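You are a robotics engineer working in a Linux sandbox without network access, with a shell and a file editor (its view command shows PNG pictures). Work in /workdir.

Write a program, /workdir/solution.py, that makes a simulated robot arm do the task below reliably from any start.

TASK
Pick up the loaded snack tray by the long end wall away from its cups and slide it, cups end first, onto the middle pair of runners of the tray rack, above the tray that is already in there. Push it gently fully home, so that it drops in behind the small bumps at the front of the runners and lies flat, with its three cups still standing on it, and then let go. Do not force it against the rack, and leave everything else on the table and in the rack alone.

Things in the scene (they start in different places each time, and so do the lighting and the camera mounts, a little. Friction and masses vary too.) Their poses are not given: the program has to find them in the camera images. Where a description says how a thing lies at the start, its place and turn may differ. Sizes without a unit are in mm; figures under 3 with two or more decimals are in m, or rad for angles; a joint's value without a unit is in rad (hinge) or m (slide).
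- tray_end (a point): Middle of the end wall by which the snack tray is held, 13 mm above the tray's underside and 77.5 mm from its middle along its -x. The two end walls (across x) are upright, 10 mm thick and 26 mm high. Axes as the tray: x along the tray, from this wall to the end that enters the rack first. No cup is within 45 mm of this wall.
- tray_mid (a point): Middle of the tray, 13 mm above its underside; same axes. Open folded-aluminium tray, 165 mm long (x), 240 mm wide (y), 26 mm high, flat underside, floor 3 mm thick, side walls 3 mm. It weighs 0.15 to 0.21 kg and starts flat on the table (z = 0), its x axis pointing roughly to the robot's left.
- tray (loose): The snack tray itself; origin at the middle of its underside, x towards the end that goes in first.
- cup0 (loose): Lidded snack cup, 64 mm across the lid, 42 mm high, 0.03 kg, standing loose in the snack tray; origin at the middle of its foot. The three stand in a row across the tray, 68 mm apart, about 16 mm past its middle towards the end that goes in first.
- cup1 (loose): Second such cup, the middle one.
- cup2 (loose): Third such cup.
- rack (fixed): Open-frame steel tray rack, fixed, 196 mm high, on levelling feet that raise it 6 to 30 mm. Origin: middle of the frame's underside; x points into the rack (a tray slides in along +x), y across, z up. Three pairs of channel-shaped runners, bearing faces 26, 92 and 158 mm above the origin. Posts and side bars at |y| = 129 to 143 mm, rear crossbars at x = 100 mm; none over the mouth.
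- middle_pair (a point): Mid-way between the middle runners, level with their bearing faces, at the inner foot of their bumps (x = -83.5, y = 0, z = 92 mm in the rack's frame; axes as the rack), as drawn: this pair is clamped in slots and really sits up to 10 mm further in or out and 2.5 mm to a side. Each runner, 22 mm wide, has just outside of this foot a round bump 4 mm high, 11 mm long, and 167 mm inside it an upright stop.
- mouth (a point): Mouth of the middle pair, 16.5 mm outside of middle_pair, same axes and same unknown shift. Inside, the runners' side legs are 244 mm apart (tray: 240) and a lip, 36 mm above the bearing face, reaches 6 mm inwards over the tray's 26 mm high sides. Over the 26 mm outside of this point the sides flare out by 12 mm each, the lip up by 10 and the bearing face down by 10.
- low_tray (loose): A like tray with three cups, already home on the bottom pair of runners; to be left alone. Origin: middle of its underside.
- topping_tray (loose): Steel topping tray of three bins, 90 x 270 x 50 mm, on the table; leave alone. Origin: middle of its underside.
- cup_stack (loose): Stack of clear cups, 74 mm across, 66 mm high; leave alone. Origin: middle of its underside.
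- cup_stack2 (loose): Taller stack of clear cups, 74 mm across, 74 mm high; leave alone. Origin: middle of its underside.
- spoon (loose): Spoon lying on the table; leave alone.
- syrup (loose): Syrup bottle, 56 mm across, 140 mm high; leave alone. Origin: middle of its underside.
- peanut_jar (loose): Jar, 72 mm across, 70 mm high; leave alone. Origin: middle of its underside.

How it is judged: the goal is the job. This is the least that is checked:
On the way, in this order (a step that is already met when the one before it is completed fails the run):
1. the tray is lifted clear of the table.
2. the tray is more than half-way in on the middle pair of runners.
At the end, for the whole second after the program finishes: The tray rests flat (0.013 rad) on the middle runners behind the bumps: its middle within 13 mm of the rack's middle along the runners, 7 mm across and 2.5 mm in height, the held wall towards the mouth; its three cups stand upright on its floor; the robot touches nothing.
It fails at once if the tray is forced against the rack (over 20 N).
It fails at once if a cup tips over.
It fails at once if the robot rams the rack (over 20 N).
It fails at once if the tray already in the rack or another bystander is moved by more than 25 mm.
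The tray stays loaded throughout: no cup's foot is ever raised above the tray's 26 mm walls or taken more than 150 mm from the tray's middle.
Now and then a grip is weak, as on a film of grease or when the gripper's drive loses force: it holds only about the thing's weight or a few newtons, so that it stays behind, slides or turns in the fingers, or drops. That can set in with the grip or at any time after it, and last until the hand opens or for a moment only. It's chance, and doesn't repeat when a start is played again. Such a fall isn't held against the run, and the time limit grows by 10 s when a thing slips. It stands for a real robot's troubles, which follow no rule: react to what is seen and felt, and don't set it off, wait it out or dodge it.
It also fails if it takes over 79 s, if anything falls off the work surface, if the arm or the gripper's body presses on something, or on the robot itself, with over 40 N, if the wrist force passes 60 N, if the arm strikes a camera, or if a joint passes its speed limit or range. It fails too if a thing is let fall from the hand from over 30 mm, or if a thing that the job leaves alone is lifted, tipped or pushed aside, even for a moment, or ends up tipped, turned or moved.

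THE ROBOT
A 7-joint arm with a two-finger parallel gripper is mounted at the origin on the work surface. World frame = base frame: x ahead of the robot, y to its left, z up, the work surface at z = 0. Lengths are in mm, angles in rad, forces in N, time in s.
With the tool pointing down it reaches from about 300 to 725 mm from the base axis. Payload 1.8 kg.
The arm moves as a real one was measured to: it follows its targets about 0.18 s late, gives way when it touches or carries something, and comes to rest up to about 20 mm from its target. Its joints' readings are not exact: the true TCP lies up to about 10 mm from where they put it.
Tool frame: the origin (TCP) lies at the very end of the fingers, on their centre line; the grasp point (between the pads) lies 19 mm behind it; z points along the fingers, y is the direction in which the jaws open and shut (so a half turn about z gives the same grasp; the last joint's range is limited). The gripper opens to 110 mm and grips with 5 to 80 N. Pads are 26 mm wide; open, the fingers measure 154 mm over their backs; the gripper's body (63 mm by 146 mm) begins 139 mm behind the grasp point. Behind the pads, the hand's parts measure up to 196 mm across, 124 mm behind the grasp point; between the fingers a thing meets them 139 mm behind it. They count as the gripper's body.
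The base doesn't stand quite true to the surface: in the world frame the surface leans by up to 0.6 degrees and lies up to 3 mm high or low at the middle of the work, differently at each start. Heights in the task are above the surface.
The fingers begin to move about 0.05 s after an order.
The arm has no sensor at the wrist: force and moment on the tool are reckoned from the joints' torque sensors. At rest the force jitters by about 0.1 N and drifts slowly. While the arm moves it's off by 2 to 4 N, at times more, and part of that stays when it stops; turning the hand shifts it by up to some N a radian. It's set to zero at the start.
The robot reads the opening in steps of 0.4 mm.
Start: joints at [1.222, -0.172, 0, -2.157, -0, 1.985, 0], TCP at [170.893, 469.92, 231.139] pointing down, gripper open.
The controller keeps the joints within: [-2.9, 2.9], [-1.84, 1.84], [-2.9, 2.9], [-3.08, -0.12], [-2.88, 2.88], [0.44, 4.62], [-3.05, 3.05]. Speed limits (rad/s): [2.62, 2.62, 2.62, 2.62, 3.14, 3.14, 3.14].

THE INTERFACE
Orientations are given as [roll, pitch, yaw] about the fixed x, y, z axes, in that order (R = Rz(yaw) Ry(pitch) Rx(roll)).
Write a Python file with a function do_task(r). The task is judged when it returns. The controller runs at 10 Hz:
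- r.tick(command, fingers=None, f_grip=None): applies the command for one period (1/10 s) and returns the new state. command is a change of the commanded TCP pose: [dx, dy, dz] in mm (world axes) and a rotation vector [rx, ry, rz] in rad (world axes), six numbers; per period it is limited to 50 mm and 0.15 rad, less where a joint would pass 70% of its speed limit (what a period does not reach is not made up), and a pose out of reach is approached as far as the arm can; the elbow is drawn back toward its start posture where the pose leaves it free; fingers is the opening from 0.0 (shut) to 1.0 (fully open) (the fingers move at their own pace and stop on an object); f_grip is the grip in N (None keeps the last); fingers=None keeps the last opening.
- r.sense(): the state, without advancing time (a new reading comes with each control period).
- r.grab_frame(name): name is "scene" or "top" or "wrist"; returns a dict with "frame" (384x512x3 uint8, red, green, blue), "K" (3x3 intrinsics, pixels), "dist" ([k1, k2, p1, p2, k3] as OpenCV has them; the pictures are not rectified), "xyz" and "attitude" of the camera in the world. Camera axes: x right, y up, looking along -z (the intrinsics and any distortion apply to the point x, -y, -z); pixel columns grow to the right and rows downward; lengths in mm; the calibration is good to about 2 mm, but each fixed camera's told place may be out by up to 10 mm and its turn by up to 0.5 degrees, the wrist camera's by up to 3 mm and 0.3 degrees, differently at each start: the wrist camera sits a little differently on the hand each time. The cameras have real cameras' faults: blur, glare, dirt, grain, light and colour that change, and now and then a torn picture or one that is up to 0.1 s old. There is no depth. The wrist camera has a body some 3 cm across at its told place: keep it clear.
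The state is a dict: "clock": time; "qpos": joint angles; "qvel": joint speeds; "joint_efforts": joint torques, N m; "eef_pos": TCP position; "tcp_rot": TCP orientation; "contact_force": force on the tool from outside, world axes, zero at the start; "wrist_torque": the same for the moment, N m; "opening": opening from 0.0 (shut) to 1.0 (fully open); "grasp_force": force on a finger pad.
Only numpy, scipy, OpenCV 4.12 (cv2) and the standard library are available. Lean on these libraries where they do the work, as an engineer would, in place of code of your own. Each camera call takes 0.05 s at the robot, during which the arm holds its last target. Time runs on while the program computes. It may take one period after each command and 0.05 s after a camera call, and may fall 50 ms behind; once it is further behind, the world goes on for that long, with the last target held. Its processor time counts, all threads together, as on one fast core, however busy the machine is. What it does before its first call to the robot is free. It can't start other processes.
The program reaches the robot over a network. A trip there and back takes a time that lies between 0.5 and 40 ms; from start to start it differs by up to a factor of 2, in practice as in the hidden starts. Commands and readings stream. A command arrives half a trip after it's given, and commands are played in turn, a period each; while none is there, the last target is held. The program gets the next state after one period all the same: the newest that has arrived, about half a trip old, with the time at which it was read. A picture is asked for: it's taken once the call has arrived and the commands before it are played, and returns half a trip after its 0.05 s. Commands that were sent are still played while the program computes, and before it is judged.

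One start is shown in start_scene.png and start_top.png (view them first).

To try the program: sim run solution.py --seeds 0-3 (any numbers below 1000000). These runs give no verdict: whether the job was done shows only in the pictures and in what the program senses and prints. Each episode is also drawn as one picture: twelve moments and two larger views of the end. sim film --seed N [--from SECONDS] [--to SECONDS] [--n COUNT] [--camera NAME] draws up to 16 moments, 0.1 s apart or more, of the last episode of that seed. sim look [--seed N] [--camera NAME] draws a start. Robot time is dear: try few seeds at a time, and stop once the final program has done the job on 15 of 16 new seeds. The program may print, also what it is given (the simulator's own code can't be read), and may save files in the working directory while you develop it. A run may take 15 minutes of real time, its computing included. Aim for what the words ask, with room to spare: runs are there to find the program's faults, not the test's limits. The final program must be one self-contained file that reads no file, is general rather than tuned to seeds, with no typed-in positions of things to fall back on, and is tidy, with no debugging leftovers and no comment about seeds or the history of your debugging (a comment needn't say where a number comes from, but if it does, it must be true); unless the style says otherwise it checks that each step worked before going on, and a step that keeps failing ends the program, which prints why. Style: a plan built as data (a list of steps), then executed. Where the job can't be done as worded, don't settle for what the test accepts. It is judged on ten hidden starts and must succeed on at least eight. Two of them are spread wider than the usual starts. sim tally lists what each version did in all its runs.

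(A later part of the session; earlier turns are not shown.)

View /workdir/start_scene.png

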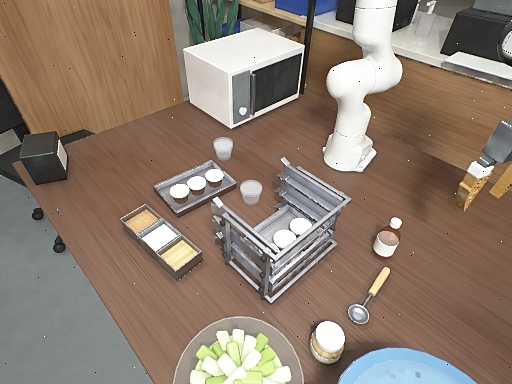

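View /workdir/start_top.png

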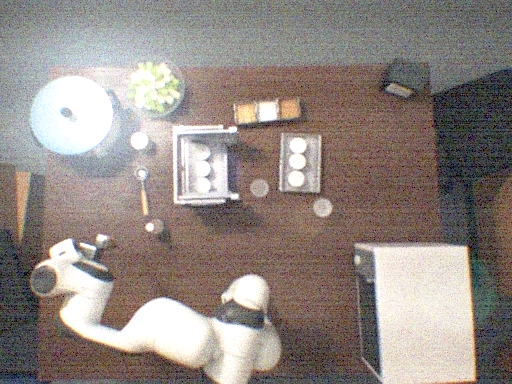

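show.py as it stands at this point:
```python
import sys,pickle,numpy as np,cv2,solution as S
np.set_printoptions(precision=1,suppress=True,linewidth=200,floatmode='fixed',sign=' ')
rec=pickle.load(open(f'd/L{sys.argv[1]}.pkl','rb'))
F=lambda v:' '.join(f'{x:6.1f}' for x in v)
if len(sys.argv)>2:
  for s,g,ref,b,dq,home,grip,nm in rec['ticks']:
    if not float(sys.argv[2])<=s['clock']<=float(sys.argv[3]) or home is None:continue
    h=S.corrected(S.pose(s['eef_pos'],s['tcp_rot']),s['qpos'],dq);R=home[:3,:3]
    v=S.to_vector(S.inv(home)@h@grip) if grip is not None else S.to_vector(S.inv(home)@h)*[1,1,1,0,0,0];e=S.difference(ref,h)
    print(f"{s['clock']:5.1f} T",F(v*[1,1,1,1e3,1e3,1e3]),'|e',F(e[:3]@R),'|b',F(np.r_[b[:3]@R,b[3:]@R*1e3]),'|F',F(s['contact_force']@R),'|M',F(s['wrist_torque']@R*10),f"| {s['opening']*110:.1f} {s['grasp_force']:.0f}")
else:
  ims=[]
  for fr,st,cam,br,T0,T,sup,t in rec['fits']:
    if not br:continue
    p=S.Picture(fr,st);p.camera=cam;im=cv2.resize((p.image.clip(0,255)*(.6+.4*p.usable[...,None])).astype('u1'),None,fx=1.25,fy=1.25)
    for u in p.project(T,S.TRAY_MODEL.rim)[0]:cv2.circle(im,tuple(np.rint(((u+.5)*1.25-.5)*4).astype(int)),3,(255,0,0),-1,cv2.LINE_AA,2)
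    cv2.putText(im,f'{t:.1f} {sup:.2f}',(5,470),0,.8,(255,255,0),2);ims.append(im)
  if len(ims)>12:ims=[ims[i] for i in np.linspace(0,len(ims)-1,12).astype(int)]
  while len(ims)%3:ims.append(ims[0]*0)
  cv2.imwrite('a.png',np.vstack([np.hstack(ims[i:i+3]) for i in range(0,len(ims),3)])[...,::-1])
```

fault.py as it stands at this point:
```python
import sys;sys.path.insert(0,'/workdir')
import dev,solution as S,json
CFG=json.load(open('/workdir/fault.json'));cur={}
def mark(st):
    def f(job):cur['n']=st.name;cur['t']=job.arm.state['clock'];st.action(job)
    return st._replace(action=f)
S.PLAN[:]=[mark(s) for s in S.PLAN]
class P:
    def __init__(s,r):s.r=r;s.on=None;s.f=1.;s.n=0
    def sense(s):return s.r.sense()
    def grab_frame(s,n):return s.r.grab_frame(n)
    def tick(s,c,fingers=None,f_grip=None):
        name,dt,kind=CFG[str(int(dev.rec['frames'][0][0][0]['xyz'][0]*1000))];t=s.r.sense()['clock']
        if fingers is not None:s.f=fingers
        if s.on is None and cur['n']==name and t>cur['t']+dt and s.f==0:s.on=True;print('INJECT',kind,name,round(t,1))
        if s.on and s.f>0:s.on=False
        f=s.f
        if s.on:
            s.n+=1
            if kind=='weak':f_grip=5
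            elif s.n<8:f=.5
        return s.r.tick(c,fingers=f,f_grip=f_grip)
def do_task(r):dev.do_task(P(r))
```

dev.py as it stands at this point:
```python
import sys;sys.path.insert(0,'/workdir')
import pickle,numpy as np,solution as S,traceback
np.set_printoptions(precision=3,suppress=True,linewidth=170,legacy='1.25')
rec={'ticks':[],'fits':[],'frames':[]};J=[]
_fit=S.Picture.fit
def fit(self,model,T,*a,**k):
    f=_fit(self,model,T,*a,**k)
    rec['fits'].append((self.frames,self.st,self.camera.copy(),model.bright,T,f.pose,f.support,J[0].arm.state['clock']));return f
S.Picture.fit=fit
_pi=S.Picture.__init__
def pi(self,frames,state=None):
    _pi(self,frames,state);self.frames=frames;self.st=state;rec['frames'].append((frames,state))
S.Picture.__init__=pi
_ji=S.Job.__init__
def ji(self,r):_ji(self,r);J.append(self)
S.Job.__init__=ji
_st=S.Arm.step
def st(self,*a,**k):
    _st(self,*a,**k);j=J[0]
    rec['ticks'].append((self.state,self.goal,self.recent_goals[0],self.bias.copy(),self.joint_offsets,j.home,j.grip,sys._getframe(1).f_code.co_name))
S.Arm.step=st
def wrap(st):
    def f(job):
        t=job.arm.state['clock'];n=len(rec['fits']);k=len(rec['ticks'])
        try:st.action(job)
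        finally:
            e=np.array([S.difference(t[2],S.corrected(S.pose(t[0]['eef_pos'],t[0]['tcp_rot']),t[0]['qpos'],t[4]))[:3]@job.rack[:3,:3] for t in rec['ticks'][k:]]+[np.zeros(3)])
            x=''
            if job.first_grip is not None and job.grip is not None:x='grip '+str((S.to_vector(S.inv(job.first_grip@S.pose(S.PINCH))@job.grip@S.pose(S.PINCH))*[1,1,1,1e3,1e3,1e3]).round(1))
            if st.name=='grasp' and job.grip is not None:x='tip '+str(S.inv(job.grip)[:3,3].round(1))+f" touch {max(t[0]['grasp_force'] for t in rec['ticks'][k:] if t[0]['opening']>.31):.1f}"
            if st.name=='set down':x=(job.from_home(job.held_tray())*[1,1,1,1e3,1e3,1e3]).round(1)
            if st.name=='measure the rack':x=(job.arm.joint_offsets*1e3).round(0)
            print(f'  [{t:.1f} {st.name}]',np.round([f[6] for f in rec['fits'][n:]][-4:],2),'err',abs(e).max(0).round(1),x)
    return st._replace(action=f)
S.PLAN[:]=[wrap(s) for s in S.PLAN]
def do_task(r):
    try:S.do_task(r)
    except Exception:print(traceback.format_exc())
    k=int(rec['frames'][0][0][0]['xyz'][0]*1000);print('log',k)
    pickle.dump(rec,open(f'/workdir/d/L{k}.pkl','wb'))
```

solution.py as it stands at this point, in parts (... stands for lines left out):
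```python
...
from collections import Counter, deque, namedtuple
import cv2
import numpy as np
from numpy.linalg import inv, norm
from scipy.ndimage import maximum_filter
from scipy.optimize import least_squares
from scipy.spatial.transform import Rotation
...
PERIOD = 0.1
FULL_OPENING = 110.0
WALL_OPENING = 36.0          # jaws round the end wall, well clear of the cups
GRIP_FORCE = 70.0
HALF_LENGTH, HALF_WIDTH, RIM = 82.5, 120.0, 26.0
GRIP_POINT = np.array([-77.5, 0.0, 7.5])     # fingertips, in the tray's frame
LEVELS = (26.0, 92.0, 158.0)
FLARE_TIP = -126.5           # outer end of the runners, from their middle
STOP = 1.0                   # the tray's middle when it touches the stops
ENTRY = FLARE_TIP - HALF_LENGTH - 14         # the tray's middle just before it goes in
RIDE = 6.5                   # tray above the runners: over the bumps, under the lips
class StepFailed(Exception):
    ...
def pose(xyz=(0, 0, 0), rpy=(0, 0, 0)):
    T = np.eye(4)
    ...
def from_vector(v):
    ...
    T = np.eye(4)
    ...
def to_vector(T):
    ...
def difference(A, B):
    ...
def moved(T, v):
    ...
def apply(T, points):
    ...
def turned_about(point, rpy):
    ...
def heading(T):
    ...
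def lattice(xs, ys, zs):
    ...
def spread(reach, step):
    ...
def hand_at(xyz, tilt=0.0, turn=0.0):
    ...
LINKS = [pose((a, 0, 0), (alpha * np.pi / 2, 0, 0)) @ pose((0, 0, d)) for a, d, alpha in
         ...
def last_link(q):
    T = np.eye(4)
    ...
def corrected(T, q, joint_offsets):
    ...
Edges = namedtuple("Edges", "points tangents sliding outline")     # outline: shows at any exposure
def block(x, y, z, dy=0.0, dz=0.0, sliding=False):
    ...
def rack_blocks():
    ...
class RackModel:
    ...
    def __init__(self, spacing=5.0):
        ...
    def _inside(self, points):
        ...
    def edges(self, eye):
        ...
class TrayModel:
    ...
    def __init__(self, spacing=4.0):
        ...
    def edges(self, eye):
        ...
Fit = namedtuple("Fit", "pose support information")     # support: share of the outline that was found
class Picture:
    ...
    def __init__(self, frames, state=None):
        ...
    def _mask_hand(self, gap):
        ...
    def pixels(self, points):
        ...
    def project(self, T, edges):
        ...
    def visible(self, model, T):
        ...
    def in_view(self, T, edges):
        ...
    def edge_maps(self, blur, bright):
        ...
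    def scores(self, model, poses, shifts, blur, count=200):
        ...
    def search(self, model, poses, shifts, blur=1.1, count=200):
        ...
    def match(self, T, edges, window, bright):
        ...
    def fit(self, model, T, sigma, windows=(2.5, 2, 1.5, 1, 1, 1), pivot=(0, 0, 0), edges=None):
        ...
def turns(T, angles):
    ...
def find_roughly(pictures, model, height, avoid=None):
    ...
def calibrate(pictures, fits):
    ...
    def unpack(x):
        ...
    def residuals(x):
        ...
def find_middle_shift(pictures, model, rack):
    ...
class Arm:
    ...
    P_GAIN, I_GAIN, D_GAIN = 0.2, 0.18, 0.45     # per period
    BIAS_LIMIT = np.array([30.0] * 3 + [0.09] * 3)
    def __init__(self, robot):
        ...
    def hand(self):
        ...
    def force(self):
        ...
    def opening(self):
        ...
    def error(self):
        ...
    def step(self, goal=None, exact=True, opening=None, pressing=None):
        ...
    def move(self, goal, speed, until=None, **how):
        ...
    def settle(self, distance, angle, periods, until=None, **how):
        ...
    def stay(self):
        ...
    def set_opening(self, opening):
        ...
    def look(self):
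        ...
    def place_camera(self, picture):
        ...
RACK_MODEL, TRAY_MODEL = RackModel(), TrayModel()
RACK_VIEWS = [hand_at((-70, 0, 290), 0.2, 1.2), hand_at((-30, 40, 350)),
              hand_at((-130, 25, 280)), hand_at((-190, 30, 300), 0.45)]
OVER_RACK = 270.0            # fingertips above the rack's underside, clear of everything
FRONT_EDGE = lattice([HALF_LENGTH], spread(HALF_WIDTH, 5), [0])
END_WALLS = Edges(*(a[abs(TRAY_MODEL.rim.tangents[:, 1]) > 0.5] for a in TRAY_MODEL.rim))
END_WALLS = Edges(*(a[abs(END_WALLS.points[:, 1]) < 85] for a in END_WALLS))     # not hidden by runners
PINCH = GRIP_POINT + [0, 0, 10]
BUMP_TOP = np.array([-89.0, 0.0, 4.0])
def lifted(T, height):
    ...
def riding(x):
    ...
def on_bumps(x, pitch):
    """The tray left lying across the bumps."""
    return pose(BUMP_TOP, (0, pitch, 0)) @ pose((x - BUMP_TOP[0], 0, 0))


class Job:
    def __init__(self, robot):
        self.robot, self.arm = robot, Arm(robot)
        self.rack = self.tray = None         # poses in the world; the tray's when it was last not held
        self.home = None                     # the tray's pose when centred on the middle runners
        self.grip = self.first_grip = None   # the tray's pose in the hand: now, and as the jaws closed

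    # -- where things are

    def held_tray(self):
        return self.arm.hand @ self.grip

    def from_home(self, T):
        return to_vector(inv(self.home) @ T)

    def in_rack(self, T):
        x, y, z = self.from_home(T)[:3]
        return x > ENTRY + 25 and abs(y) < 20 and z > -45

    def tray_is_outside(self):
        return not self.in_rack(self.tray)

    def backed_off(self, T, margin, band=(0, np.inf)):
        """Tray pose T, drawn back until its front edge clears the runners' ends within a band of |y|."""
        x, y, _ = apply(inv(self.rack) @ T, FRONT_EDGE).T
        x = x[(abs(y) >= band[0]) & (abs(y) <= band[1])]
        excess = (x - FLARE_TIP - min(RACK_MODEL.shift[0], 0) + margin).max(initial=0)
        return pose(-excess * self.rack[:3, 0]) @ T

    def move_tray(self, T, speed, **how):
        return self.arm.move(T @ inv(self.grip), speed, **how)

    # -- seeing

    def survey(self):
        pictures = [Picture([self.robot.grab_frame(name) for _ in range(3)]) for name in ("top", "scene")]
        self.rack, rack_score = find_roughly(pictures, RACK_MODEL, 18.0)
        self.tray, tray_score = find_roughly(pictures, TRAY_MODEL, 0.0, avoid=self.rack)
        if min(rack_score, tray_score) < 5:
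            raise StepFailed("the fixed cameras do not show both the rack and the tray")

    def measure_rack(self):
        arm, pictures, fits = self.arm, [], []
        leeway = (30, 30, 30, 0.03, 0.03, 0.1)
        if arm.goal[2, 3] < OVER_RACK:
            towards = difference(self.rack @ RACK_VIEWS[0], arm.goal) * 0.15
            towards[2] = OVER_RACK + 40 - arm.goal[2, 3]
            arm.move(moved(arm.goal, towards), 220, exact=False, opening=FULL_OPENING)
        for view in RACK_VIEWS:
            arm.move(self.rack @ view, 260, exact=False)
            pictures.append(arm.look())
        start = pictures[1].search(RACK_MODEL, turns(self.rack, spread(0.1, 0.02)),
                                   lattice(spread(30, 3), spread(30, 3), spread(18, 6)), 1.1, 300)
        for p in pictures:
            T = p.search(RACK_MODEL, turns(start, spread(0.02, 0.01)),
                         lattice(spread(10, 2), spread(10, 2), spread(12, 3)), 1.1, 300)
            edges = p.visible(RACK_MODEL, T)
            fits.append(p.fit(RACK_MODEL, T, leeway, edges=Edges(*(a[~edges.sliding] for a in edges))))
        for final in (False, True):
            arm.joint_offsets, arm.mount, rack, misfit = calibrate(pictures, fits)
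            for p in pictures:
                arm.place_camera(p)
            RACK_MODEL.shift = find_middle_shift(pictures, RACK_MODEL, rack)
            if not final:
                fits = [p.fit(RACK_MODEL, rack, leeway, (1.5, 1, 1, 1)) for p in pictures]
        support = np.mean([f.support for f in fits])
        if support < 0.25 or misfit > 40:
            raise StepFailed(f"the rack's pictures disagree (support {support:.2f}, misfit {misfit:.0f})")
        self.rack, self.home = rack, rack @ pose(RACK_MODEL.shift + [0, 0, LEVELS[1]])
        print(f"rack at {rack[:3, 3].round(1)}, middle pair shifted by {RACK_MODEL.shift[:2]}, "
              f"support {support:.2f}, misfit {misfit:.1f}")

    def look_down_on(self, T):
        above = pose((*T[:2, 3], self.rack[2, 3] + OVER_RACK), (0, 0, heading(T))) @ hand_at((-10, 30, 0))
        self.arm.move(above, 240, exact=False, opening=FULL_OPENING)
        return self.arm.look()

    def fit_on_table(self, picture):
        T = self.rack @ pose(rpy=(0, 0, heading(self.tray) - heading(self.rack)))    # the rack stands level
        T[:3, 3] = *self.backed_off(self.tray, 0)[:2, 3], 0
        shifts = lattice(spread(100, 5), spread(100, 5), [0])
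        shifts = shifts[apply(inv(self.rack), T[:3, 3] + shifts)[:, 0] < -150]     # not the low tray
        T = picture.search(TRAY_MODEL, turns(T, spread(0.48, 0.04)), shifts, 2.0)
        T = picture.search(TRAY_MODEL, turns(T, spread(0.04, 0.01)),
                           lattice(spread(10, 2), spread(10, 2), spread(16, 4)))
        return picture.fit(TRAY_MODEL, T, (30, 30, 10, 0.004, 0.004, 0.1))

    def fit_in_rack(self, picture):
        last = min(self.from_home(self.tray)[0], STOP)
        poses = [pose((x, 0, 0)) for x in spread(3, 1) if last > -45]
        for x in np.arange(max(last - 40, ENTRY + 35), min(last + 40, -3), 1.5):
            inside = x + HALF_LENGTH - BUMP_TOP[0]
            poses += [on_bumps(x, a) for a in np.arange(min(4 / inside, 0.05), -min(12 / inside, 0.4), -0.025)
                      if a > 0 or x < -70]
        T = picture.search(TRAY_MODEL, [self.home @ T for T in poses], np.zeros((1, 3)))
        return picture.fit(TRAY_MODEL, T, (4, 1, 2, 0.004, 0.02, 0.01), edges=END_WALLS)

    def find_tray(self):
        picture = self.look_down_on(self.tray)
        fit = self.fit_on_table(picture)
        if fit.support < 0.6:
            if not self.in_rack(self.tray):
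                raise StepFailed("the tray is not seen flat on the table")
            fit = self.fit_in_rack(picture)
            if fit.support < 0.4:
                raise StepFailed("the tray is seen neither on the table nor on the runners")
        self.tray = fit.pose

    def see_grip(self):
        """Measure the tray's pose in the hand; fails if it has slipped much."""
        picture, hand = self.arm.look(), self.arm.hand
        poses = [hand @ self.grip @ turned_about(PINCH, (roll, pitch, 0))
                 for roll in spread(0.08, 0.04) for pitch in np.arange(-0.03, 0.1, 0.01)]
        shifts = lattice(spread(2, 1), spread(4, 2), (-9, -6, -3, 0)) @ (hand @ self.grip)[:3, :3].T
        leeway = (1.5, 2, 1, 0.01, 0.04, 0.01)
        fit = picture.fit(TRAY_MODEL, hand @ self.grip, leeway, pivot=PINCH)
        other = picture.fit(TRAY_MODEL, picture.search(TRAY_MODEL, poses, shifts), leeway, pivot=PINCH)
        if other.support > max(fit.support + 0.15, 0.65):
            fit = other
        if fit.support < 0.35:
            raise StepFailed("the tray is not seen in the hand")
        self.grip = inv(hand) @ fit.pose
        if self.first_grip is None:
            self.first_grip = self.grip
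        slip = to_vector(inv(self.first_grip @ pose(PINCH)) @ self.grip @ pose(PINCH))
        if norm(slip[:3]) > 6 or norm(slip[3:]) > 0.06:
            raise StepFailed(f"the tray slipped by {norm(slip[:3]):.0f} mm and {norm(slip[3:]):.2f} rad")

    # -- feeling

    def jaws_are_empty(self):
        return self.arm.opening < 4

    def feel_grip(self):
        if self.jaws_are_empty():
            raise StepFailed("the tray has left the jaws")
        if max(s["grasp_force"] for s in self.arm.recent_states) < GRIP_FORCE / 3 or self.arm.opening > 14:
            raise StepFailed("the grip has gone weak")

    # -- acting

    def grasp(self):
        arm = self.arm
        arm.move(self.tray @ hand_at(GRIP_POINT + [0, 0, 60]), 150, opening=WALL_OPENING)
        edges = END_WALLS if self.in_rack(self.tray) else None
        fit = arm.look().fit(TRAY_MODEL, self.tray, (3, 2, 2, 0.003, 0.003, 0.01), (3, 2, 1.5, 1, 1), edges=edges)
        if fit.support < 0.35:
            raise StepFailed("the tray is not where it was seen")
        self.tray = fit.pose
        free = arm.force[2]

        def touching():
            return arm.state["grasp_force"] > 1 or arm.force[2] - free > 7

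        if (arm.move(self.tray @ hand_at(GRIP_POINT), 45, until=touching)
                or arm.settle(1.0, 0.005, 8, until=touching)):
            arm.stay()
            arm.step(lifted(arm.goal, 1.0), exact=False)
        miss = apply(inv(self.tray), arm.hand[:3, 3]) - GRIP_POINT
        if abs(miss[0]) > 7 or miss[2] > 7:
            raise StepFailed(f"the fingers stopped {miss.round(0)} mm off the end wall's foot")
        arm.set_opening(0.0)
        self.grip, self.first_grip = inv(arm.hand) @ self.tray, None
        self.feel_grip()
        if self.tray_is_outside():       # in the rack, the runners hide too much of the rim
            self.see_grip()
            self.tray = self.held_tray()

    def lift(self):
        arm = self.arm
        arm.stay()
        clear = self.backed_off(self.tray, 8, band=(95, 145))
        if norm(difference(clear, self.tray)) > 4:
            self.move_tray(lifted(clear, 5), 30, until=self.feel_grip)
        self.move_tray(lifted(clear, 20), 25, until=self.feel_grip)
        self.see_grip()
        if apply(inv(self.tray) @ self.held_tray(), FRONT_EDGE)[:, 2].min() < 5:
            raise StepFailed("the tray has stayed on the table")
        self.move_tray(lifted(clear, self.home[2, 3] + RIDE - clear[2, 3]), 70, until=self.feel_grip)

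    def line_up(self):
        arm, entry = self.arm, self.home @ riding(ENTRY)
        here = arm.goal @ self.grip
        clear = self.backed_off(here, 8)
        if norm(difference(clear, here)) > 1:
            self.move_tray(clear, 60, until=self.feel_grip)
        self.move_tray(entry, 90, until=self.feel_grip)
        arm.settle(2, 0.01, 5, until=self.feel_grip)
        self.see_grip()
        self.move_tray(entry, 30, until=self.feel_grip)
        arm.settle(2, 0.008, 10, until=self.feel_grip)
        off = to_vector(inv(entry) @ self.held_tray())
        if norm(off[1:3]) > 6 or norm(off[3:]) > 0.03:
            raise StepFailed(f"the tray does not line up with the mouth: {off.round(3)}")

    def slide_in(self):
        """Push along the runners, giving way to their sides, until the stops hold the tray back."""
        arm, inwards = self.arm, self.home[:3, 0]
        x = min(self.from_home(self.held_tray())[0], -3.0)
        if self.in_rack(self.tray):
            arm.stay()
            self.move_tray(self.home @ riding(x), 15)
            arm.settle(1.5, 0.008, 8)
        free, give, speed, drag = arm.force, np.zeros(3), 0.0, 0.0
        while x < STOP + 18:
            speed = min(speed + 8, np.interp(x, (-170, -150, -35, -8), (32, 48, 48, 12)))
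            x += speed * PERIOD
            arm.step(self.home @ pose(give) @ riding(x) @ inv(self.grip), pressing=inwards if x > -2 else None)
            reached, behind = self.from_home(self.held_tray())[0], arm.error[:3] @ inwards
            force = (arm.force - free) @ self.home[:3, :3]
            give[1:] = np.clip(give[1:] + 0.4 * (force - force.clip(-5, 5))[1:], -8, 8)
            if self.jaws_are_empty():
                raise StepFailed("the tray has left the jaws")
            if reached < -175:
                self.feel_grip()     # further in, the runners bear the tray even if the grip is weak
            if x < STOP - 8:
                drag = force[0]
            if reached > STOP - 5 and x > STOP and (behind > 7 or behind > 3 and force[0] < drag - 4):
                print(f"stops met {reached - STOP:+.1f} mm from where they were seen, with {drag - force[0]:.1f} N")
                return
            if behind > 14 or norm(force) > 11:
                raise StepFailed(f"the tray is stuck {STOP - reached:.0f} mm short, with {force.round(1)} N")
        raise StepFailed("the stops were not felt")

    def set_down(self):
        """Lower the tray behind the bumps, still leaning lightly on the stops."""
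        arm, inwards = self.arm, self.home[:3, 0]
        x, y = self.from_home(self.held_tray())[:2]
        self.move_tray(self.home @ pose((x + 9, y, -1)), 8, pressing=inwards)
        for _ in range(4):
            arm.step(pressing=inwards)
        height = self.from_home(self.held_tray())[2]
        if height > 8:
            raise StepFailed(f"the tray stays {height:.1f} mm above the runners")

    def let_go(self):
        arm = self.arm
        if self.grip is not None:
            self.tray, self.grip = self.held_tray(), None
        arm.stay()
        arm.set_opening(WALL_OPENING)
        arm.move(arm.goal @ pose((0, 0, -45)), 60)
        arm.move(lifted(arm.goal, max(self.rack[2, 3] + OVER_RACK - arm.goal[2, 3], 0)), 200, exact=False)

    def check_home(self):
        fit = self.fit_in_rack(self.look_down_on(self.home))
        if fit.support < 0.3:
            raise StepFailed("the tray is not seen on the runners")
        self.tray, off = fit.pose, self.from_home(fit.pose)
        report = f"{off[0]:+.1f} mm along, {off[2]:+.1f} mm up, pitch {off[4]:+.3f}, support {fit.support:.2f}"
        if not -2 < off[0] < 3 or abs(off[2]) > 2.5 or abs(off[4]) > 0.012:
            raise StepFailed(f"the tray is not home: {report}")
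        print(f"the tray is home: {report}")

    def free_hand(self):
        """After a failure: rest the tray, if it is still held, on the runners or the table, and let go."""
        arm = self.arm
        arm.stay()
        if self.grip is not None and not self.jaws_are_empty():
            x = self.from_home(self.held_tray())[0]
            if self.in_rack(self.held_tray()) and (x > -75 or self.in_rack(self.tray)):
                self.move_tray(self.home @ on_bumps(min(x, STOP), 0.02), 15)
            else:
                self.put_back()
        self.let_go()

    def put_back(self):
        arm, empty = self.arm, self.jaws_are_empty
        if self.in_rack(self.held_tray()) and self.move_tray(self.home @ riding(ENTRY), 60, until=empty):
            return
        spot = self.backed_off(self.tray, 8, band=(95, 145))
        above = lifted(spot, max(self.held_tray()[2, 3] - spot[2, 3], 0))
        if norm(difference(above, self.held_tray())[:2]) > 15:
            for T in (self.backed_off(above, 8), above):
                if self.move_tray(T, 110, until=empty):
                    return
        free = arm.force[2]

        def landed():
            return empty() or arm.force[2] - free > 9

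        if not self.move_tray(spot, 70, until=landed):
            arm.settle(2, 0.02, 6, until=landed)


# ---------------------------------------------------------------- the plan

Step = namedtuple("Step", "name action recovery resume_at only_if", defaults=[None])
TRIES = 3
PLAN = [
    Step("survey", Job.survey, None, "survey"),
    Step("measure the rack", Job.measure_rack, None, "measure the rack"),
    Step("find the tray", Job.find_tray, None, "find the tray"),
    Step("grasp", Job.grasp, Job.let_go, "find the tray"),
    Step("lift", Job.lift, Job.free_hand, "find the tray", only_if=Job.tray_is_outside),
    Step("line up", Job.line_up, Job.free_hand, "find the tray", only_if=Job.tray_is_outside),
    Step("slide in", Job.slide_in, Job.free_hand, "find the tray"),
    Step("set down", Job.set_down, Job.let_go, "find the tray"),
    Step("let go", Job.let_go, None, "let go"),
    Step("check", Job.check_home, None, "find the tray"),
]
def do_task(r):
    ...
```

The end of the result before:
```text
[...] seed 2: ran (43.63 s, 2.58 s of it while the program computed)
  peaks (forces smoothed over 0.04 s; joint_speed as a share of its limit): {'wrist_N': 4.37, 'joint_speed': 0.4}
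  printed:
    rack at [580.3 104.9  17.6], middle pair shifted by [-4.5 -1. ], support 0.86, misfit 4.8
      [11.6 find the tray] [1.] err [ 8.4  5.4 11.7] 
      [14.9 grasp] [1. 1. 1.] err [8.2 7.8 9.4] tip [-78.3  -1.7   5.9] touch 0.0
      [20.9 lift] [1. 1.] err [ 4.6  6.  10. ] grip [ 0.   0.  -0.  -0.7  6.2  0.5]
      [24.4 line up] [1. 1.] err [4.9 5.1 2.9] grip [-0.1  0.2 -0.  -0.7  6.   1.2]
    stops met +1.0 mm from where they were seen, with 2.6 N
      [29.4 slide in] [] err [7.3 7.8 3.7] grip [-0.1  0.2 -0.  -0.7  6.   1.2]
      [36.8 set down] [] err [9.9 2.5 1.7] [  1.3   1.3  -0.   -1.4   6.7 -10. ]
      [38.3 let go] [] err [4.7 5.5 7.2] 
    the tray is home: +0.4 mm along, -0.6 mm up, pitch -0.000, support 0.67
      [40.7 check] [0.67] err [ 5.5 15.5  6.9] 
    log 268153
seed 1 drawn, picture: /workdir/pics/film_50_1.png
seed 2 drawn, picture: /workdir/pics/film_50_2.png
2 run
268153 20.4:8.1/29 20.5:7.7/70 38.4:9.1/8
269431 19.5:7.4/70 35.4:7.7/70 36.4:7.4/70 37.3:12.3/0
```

```bash
cd /workdir; python3 show.py 268153 28.5 33.5 | cut -c1-160 | awk 'NR%2'; python3 - <<'E'
s=open('solution.py').read()
def R(a,b):
    global s
    assert a in s,a
    s=s.replace(a,b)
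R("    def grasp(self):","    def reach(self):")
R('''        arm.set_opening(0.0)
        self.grip, self.first_grip = inv(arm.hand) @ self.tray, None
        self.feel_grip()
        if self.tray_is_outside():       # in the rack, the runners hide too much of the rim
            self.see_grip()
            self.tray = self.held_tray()
''','''
    def close_jaws(self):
        arm = self.arm
        arm.set_opening(0.0)
        if self.jaws_are_empty():
            raise StepFailed("the jaws closed on nothing", recovery=Job.let_go, resume_at="find the tray")
        self.grip, self.first_grip = inv(arm.hand) @ self.tray, None
        if self.tray_is_outside():       # in the rack, the runners hide too much of the rim
            self.see_grip()
            self.tray = self.held_tray()
        if arm.state["grasp_force"] < GRIP_FORCE / 2 or arm.opening > 14:
            raise StepFailed(f"the jaws hold {arm.opening:.0f} mm with {arm.state['grasp_force']:.0f} N")

    def open_jaws(self):
        self.grip = None
        self.arm.set_opening(WALL_OPENING)
''')
R('''        if self.jaws_are_empty():
            raise StepFailed("the jaws closed on nothing", recovery=Job.let_go, resume_at="find the tray")
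        self.grip, self.first_grip = inv(arm.hand) @ self.tray, None
''','''        self.grip, self.first_grip = inv(arm.hand) @ self.tray, None
''')
R('''        if arm.state["grasp_force"] < GRIP_FORCE / 2 or arm.opening > 14:
            raise StepFailed(f"the jaws hold {arm.opening:.0f} mm with {arm.state['grasp_force']:.0f} N")

    def open_jaws(self):
        self.grip = None
        self.arm.set_opening(WALL_OPENING)
''','''        if not 4 < arm.opening < 14:
            raise StepFailed(f"the jaws closed to {arm.opening:.0f} mm, not on the end wall")

    def check_squeeze(self):
        force = self.arm.state["grasp_force"]
        if force < GRIP_FORCE / 2:
            raise StepFailed(f"the jaws squeeze with only {force:.0f} N")

    def open_jaws(self):
        self.grip = None
        self.arm.set_opening(WALL_OPENING)
''')
R('''            self.tray, self.grip = self.held_tray(), None
        arm.stay()
        arm.set_opening(WALL_OPENING)
''','''            self.tray = self.held_tray()
        arm.stay()
        self.open_jaws()
''')
R('''    Step("grasp", Job.grasp, Job.let_go, "find the tray"),
''','''    Step("reach for the wall", Job.reach, Job.let_go, "find the tray"),
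    Step("close the jaws", Job.close_jaws, Job.let_go, "find the tray"),
    Step("check the squeeze", Job.check_squeeze, Job.open_jaws, "close the jaws"),
''')
R("TRIES = 3","TRIES = 4")
open('solution.py','w').write(s)
s=open('dev.py').read()
s=s.replace("st.name=='grasp'","st.name=='close the jaws'").replace("if t[0]['opening']>.31):.1f}","if 1):.1f}")
open('dev.py','w').write(s)
E
echo '{"267440":["close the jaws",0,"weak"],"278800":["slide in",3.2,"drop"]}' > fault.json
sim run fault.py --seeds 0,4 | grep -v 'survey\|measure the'
```

```text
 28.5 T -222.9    3.7    6.1    1.6    5.9   -0.9 |e   -0.2   -3.8    0.0 |b   -7.7  -13.3   13.2  -31.0   30.9  -38.3 |F   -1.2    0.6   -2.3 |M   -0.1    1.7 
 28.7 T -223.2    3.7    5.6    1.9    6.6   -1.2 |e    0.2   -3.8    0.4 |b   -7.7  -14.6   13.2  -31.6   28.7  -37.9 |F   -1.8    0.2   -2.0 |M    0.2    1.7 
 28.9 T -223.5    3.1    5.4    1.7    7.3   -1.0 |e    0.5   -3.1    0.5 |b   -7.6  -16.0   13.4  -32.3   26.3  -37.5 |F   -1.1    0.3   -1.8 |M    0.2    2.0 
 29.1 T -224.3    1.6    5.5    0.4    8.2   -1.2 |e    1.2   -1.7    0.3 |b   -7.4  -17.0   13.6  -32.8   23.6  -37.1 |F   -1.5    0.4   -2.4 |M   -0.2    1.5 
 29.3 T -224.8    0.7    5.4   -0.2    8.9   -1.4 |e    1.8   -0.8    0.4 |b   -6.9  -17.5   13.7  -32.9   20.5  -36.6 |F   -2.0    1.3   -2.5 |M   -0.5    1.3 
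 29.5 T -224.9   -0.1    5.4   -0.8    8.5   -2.0 |e    1.8   -0.1    0.5 |b   -6.2  -17.7   13.8  -32.8   17.3  -36.1 |F   -1.8    1.6   -2.0 |M   -0.4    1.8 
 29.7 T -224.9   -1.0    5.7   -2.2    6.7   -4.4 |e    0.7    0.6    0.3 |b   -5.6  -17.7   14.0  -32.4   14.4  -35.2 |F   -1.7    1.4   -2.4 |M   -0.4    1.7 
 29.9 T -222.6   -1.7    5.8   -2.9    5.0   -2.7 |e    2.4    1.5    0.3 |b   -5.2  -17.4   14.1  -31.6   12.2  -33.6 |F   -2.0    2.5   -2.9 |M   -0.8    1.3 
 30.1 T -216.6   -3.3    5.9   -3.6    2.8    4.9 |e    2.8    3.7    0.3 |b   -4.2  -16.7   14.2  -30.5   10.5  -33.2 |F   -1.8    1.0   -3.2 |M   -0.3    1.0 
 30.3 T -209.8   -5.3    6.0   -4.0    1.5    9.7 |e    2.4    6.0    0.3 |b   -3.3  -15.1   14.3  -29.1    9.7  -35.7 |F   -1.3    1.3   -2.5 |M   -0.3    1.4 
 30.5 T -204.1   -7.2    5.8   -3.5    1.3    7.2 |e    3.1    7.7    0.6 |b   -2.3  -12.8   14.5  -27.6    9.2  -39.0 |F   -1.8    1.8   -2.8 |M   -0.7    1.2 
 30.7 T -197.7   -7.0    3.9    0.9   -0.2    5.5 |e    3.2    7.4    2.6 |b   -1.2  -10.0   14.8  -26.7    8.8  -41.4 |F   -1.7    1.0   -3.1 |M   -0.5    1.3 
 30.9 T -190.4   -5.0    3.0    5.6   -1.4    3.6 |e    2.2    5.3    3.7 |b   -0.1   -7.5   15.9  -27.5    9.0  -43.2 |F   -2.1    0.9   -2.4 |M   -0.4    1.7 
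 31.1 T -183.1   -2.6    5.1    6.5   -0.9    2.0 |e    1.4    2.8    1.5 |b    0.6   -5.8   17.1  -29.7    9.5  -44.3 |F   -1.8    0.7   -2.8 |M   -0.4    1.3 
 31.3 T -176.2    0.0    6.8    7.9   -0.7    1.1 |e    0.8    0.1   -0.2 |b    1.0   -5.0   17.4  -32.1    9.8  -45.0 |F   -1.5    0.5   -3.0 |M   -0.7    2.1 
 31.5 T -169.5    1.5    6.3    8.4   -0.4    0.4 |e    0.5   -1.4    0.2 |b    1.3   -5.2   17.3  -35.0   10.1  -45.3 |F   -1.5    0.2   -3.2 |M    0.0    1.1 
 31.7 T -162.7    1.3    6.3    6.2    0.5   -0.3 |e    0.6   -1.3    0.2 |b    1.5   -5.7   17.4  -37.9   10.1  -45.4 |F   -1.3    1.1   -2.3 |M   -0.6    1.8 
 31.9 T -155.1    1.1    6.7    4.3    1.2   -0.6 |e    0.9   -1.1   -0.3 |b    1.7   -6.1   17.5  -39.9    9.9  -45.2 |F   -1.1    1.2   -3.1 |M   -0.5    1.5 
 32.1 T -146.1    0.9    6.6    3.1    1.9   -0.8 |e    1.2   -1.0   -0.2 |b    2.0   -6.5   17.4  -41.4    9.4  -45.0 |F   -2.0    1.3   -3.6 |M   -0.4    0.8 
 32.3 T -136.1    0.7    6.4    2.1    1.9   -0.7 |e    0.8   -0.7   -0.0 |b    2.4   -6.8   17.3  -42.4    8.7  -44.7 |F   -1.4    0.6   -3.4 |M   -0.1    0.9 
 32.5 T -126.1    0.5    6.4    1.4    1.7   -0.4 |e    0.3   -0.5   -0.1 |b    2.7   -7.1   17.3  -43.1    8.0  -44.5 |F   -2.3    2.4   -2.5 |M   -0.9    1.4 
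 32.7 T -116.4    0.3    6.5    0.8    1.5   -0.6 |e    0.3   -0.4   -0.2 |b    2.8   -7.2   17.3  -43.5    7.4  -44.3 |F   -1.3    1.5   -2.8 |M   -0.4    1.3 
 32.9 T -106.4    0.2    6.4    0.5    1.3   -0.9 |e   -0.1   -0.2   -0.1 |b    2.8   -7.4   17.2  -43.8    7.1  -44.1 |F   -1.2    0.8   -2.9 |M   -0.1    1.7 
 33.1 T  -96.2    0.0    6.2    0.3    1.0   -1.2 |e   -0.7   -0.1   -0.0 |b    2.8   -7.4   17.2  -44.0    7.3  -43.7 |F   -1.6    1.9   -2.7 |M   -0.6    1.4 
 33.3 T  -86.3   -0.1    6.2    0.1    0.9   -1.6 |e   -1.0   -0.1   -0.1 |b    2.5   -7.5   17.2  -44.0    8.0  -43.3 |F   -2.0    1.5   -2.4 |M   -0.6    1.6 
 33.5 T  -76.5   -0.1    6.1    0.1    0.7   -2.0 |e   -1.2   -0.1   -0.1 |b    2.1   -7.5   17.1  -44.1    9.1  -42.7 |F   -1.0    1.6   -3.2 |M   -0.5    1.3 
seed 0: ran (82.77 s, 3.12 s of it while the program computed)
  peaks (forces smoothed over 0.04 s; joint_speed as a share of its limit): {'wrist_N': 12.4, 'joint_speed': 0.4}
  printed:
    rack at [538.3  99.3  28. ], middle pair shifted by [ 3. -1.], support 0.59, misfit 4.2
      [11.3 find the tray] [1.] err [11.4  5.  10.1] 
      [14.2 reach for the wall] [1.] err [10.1  4.8  4.5] 
      [19.2 close the jaws] [1. 1.] err [0.9 2.  2.1] tip [-76.9  -2.4   5.4] touch 71.3
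      [19.9 check the squeeze] [] err [0. 0. 0.] grip [ 0. -0.  0.  0.  0.  0.]
      [19.9 lift] [1. 1.] err [4.4 5.3 9.9] grip [-0.   0.1 -0.  -0.9  3.4  0.9]
      [23.5 line up] [0.68 0.63] err [5.3 4.4 2.7] grip [ 0.  -0.  -0.  -1.5  6.9  0.6]
    INJECT drop slide in 31.0
      [27.8 slide in] [] err [12.2  4.1  9.7] grip [ 0.  -0.  -0.  -1.5  6.9  0.6]
    32.1 s: 'slide in' failed: the tray is stuck 77 mm short, with [-6.2  0.4  9.1] N
      [41.8 find the tray] [1.] err [11.8 12.2  9.7] 
      [43.4 reach for the wall] [1.] err [3.4 5.6 7. ] 
      [48.3 close the jaws] [1. 1.] err [1.5 1.9 1.4] tip [-77.   -2.4   6.2] touch 71.3
      [49.1 check the squeeze] [] err [0. 0. 0.] grip [ 0.  0.  0. -0. -0. -0.]
      [49.1 lift] [] err [3.1 4.2 9.4] grip [ 0.  0.  0. -0. -0. -0.]
    50.1 s: 'lift' failed: the grip has gone weak
      [54.0 find the tray] [1.] err [12.2 10.7  9. ] 
      [55.6 reach for the wall] [1.] err [5.4 4.9 6.2] 
      [60.6 close the jaws] [1. 1.] err [1.9 1.3 0.8] tip [-77.2  -2.4   6.7] touch 70.0
      [61.3 check the squeeze] [] err [0. 0. 0.] grip [ 0.  0.  0.  0. -0.  0.]
      [61.3 lift] [0.54 1.  ] err [4.6 5.5 9.2] grip [-0.1  0.   0.  -1.6 38.4  1.8]
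      [64.9 line up] [0.62 0.62] err [6.4 5.5 3. ] grip [-0.1  0.1  0.  -1.8 38.1  2.2]
    stops met +0.5 mm from where they were seen, with 2.8 N
      [68.6 slide in] [] err [7.  1.7 0.8] grip [-0.1  0.1  0.  -1.8 38.1  2.2]
      [75.9 set down] [] err [9.4 1.6 2.6] [  1.4   0.5   1.   -3.5   7.4 -12.5]
      [77.4 let go] [] err [3.8 5.6 5.7] 
    the tray is home: +0.8 mm along, +0.1 mm up, pitch -0.000, support 0.58
      [79.8 check] [0.58] err [ 8.7 16.2  7.4] 
    log 278800
seed 4: ran (42.22 s, 2.81 s of it while the program computed)
  peaks (forces smoothed over 0.04 s; joint_speed as a share of its limit): {'wrist_N': 5.07, 'joint_speed': 0.41}
  printed:
    rack at [589.8 105.   20.3], middle pair shifted by [9.  0.5], support 0.84, misfit 5.5
      [11.3 find the tray] [1.] err [12.3 13.6  8.4] 
      [14.2 reach for the wall] [0.99] err [10.6 10.5  6.8] 
    INJECT weak close the jaws 19.0
      [18.9 close the jaws] [1. 1.] err [0.9 1.  0.9] tip [-77.9  -2.4   7.3] touch 6.0
      [19.6 check the squeeze] [] err [0. 0. 0.] grip [ 0. -0.  0. -0.  0.  0.]
    19.7 s: 'check the squeeze' failed: the jaws squeeze with only 6 N
      [20.2 close the jaws] [1. 1.] err [0.8 1.8 0.8] tip [-78.   -2.7   7.4] touch 71.4
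      [20.9 check the squeeze] [] err [0. 0. 0.] grip [ 0. -0. -0.  0.  0.  0.]
      [20.9 lift] [1. 1.] err [ 1.3  7.4 10.8] grip [-0.1 -0.1  0.   0.3  1.5  0.3]
      [24.3 line up] [0.95 0.77] err [5.6 6.5 3.4] grip [ 0.2 -0.1  0.   1.   5.9 -0. ]
    stops met +0.5 mm from where they were seen, with 2.4 N
      [28.1 slide in] [] err [7.1 3.3 2.1] grip [ 0.2 -0.1  0.   1.   5.9 -0. ]
      [35.4 set down] [] err [9.4 2.  1.4] [ 1.2  0.6 -0.2 12.3  5.8 -9.4]
      [36.9 let go] [] err [3.7 6.4 5.2] 
    the tray is home: -0.1 mm along, -0.7 mm up, pitch -0.000, support 1.00
      [39.3 check] [1.] err [ 9.1 11.7  6.3] 
    log 267440
seed 0 drawn, picture: /workdir/pics/film_52_0.png
seed 4 drawn, picture: /workdir/pics/film_52_4.png
2 run
```

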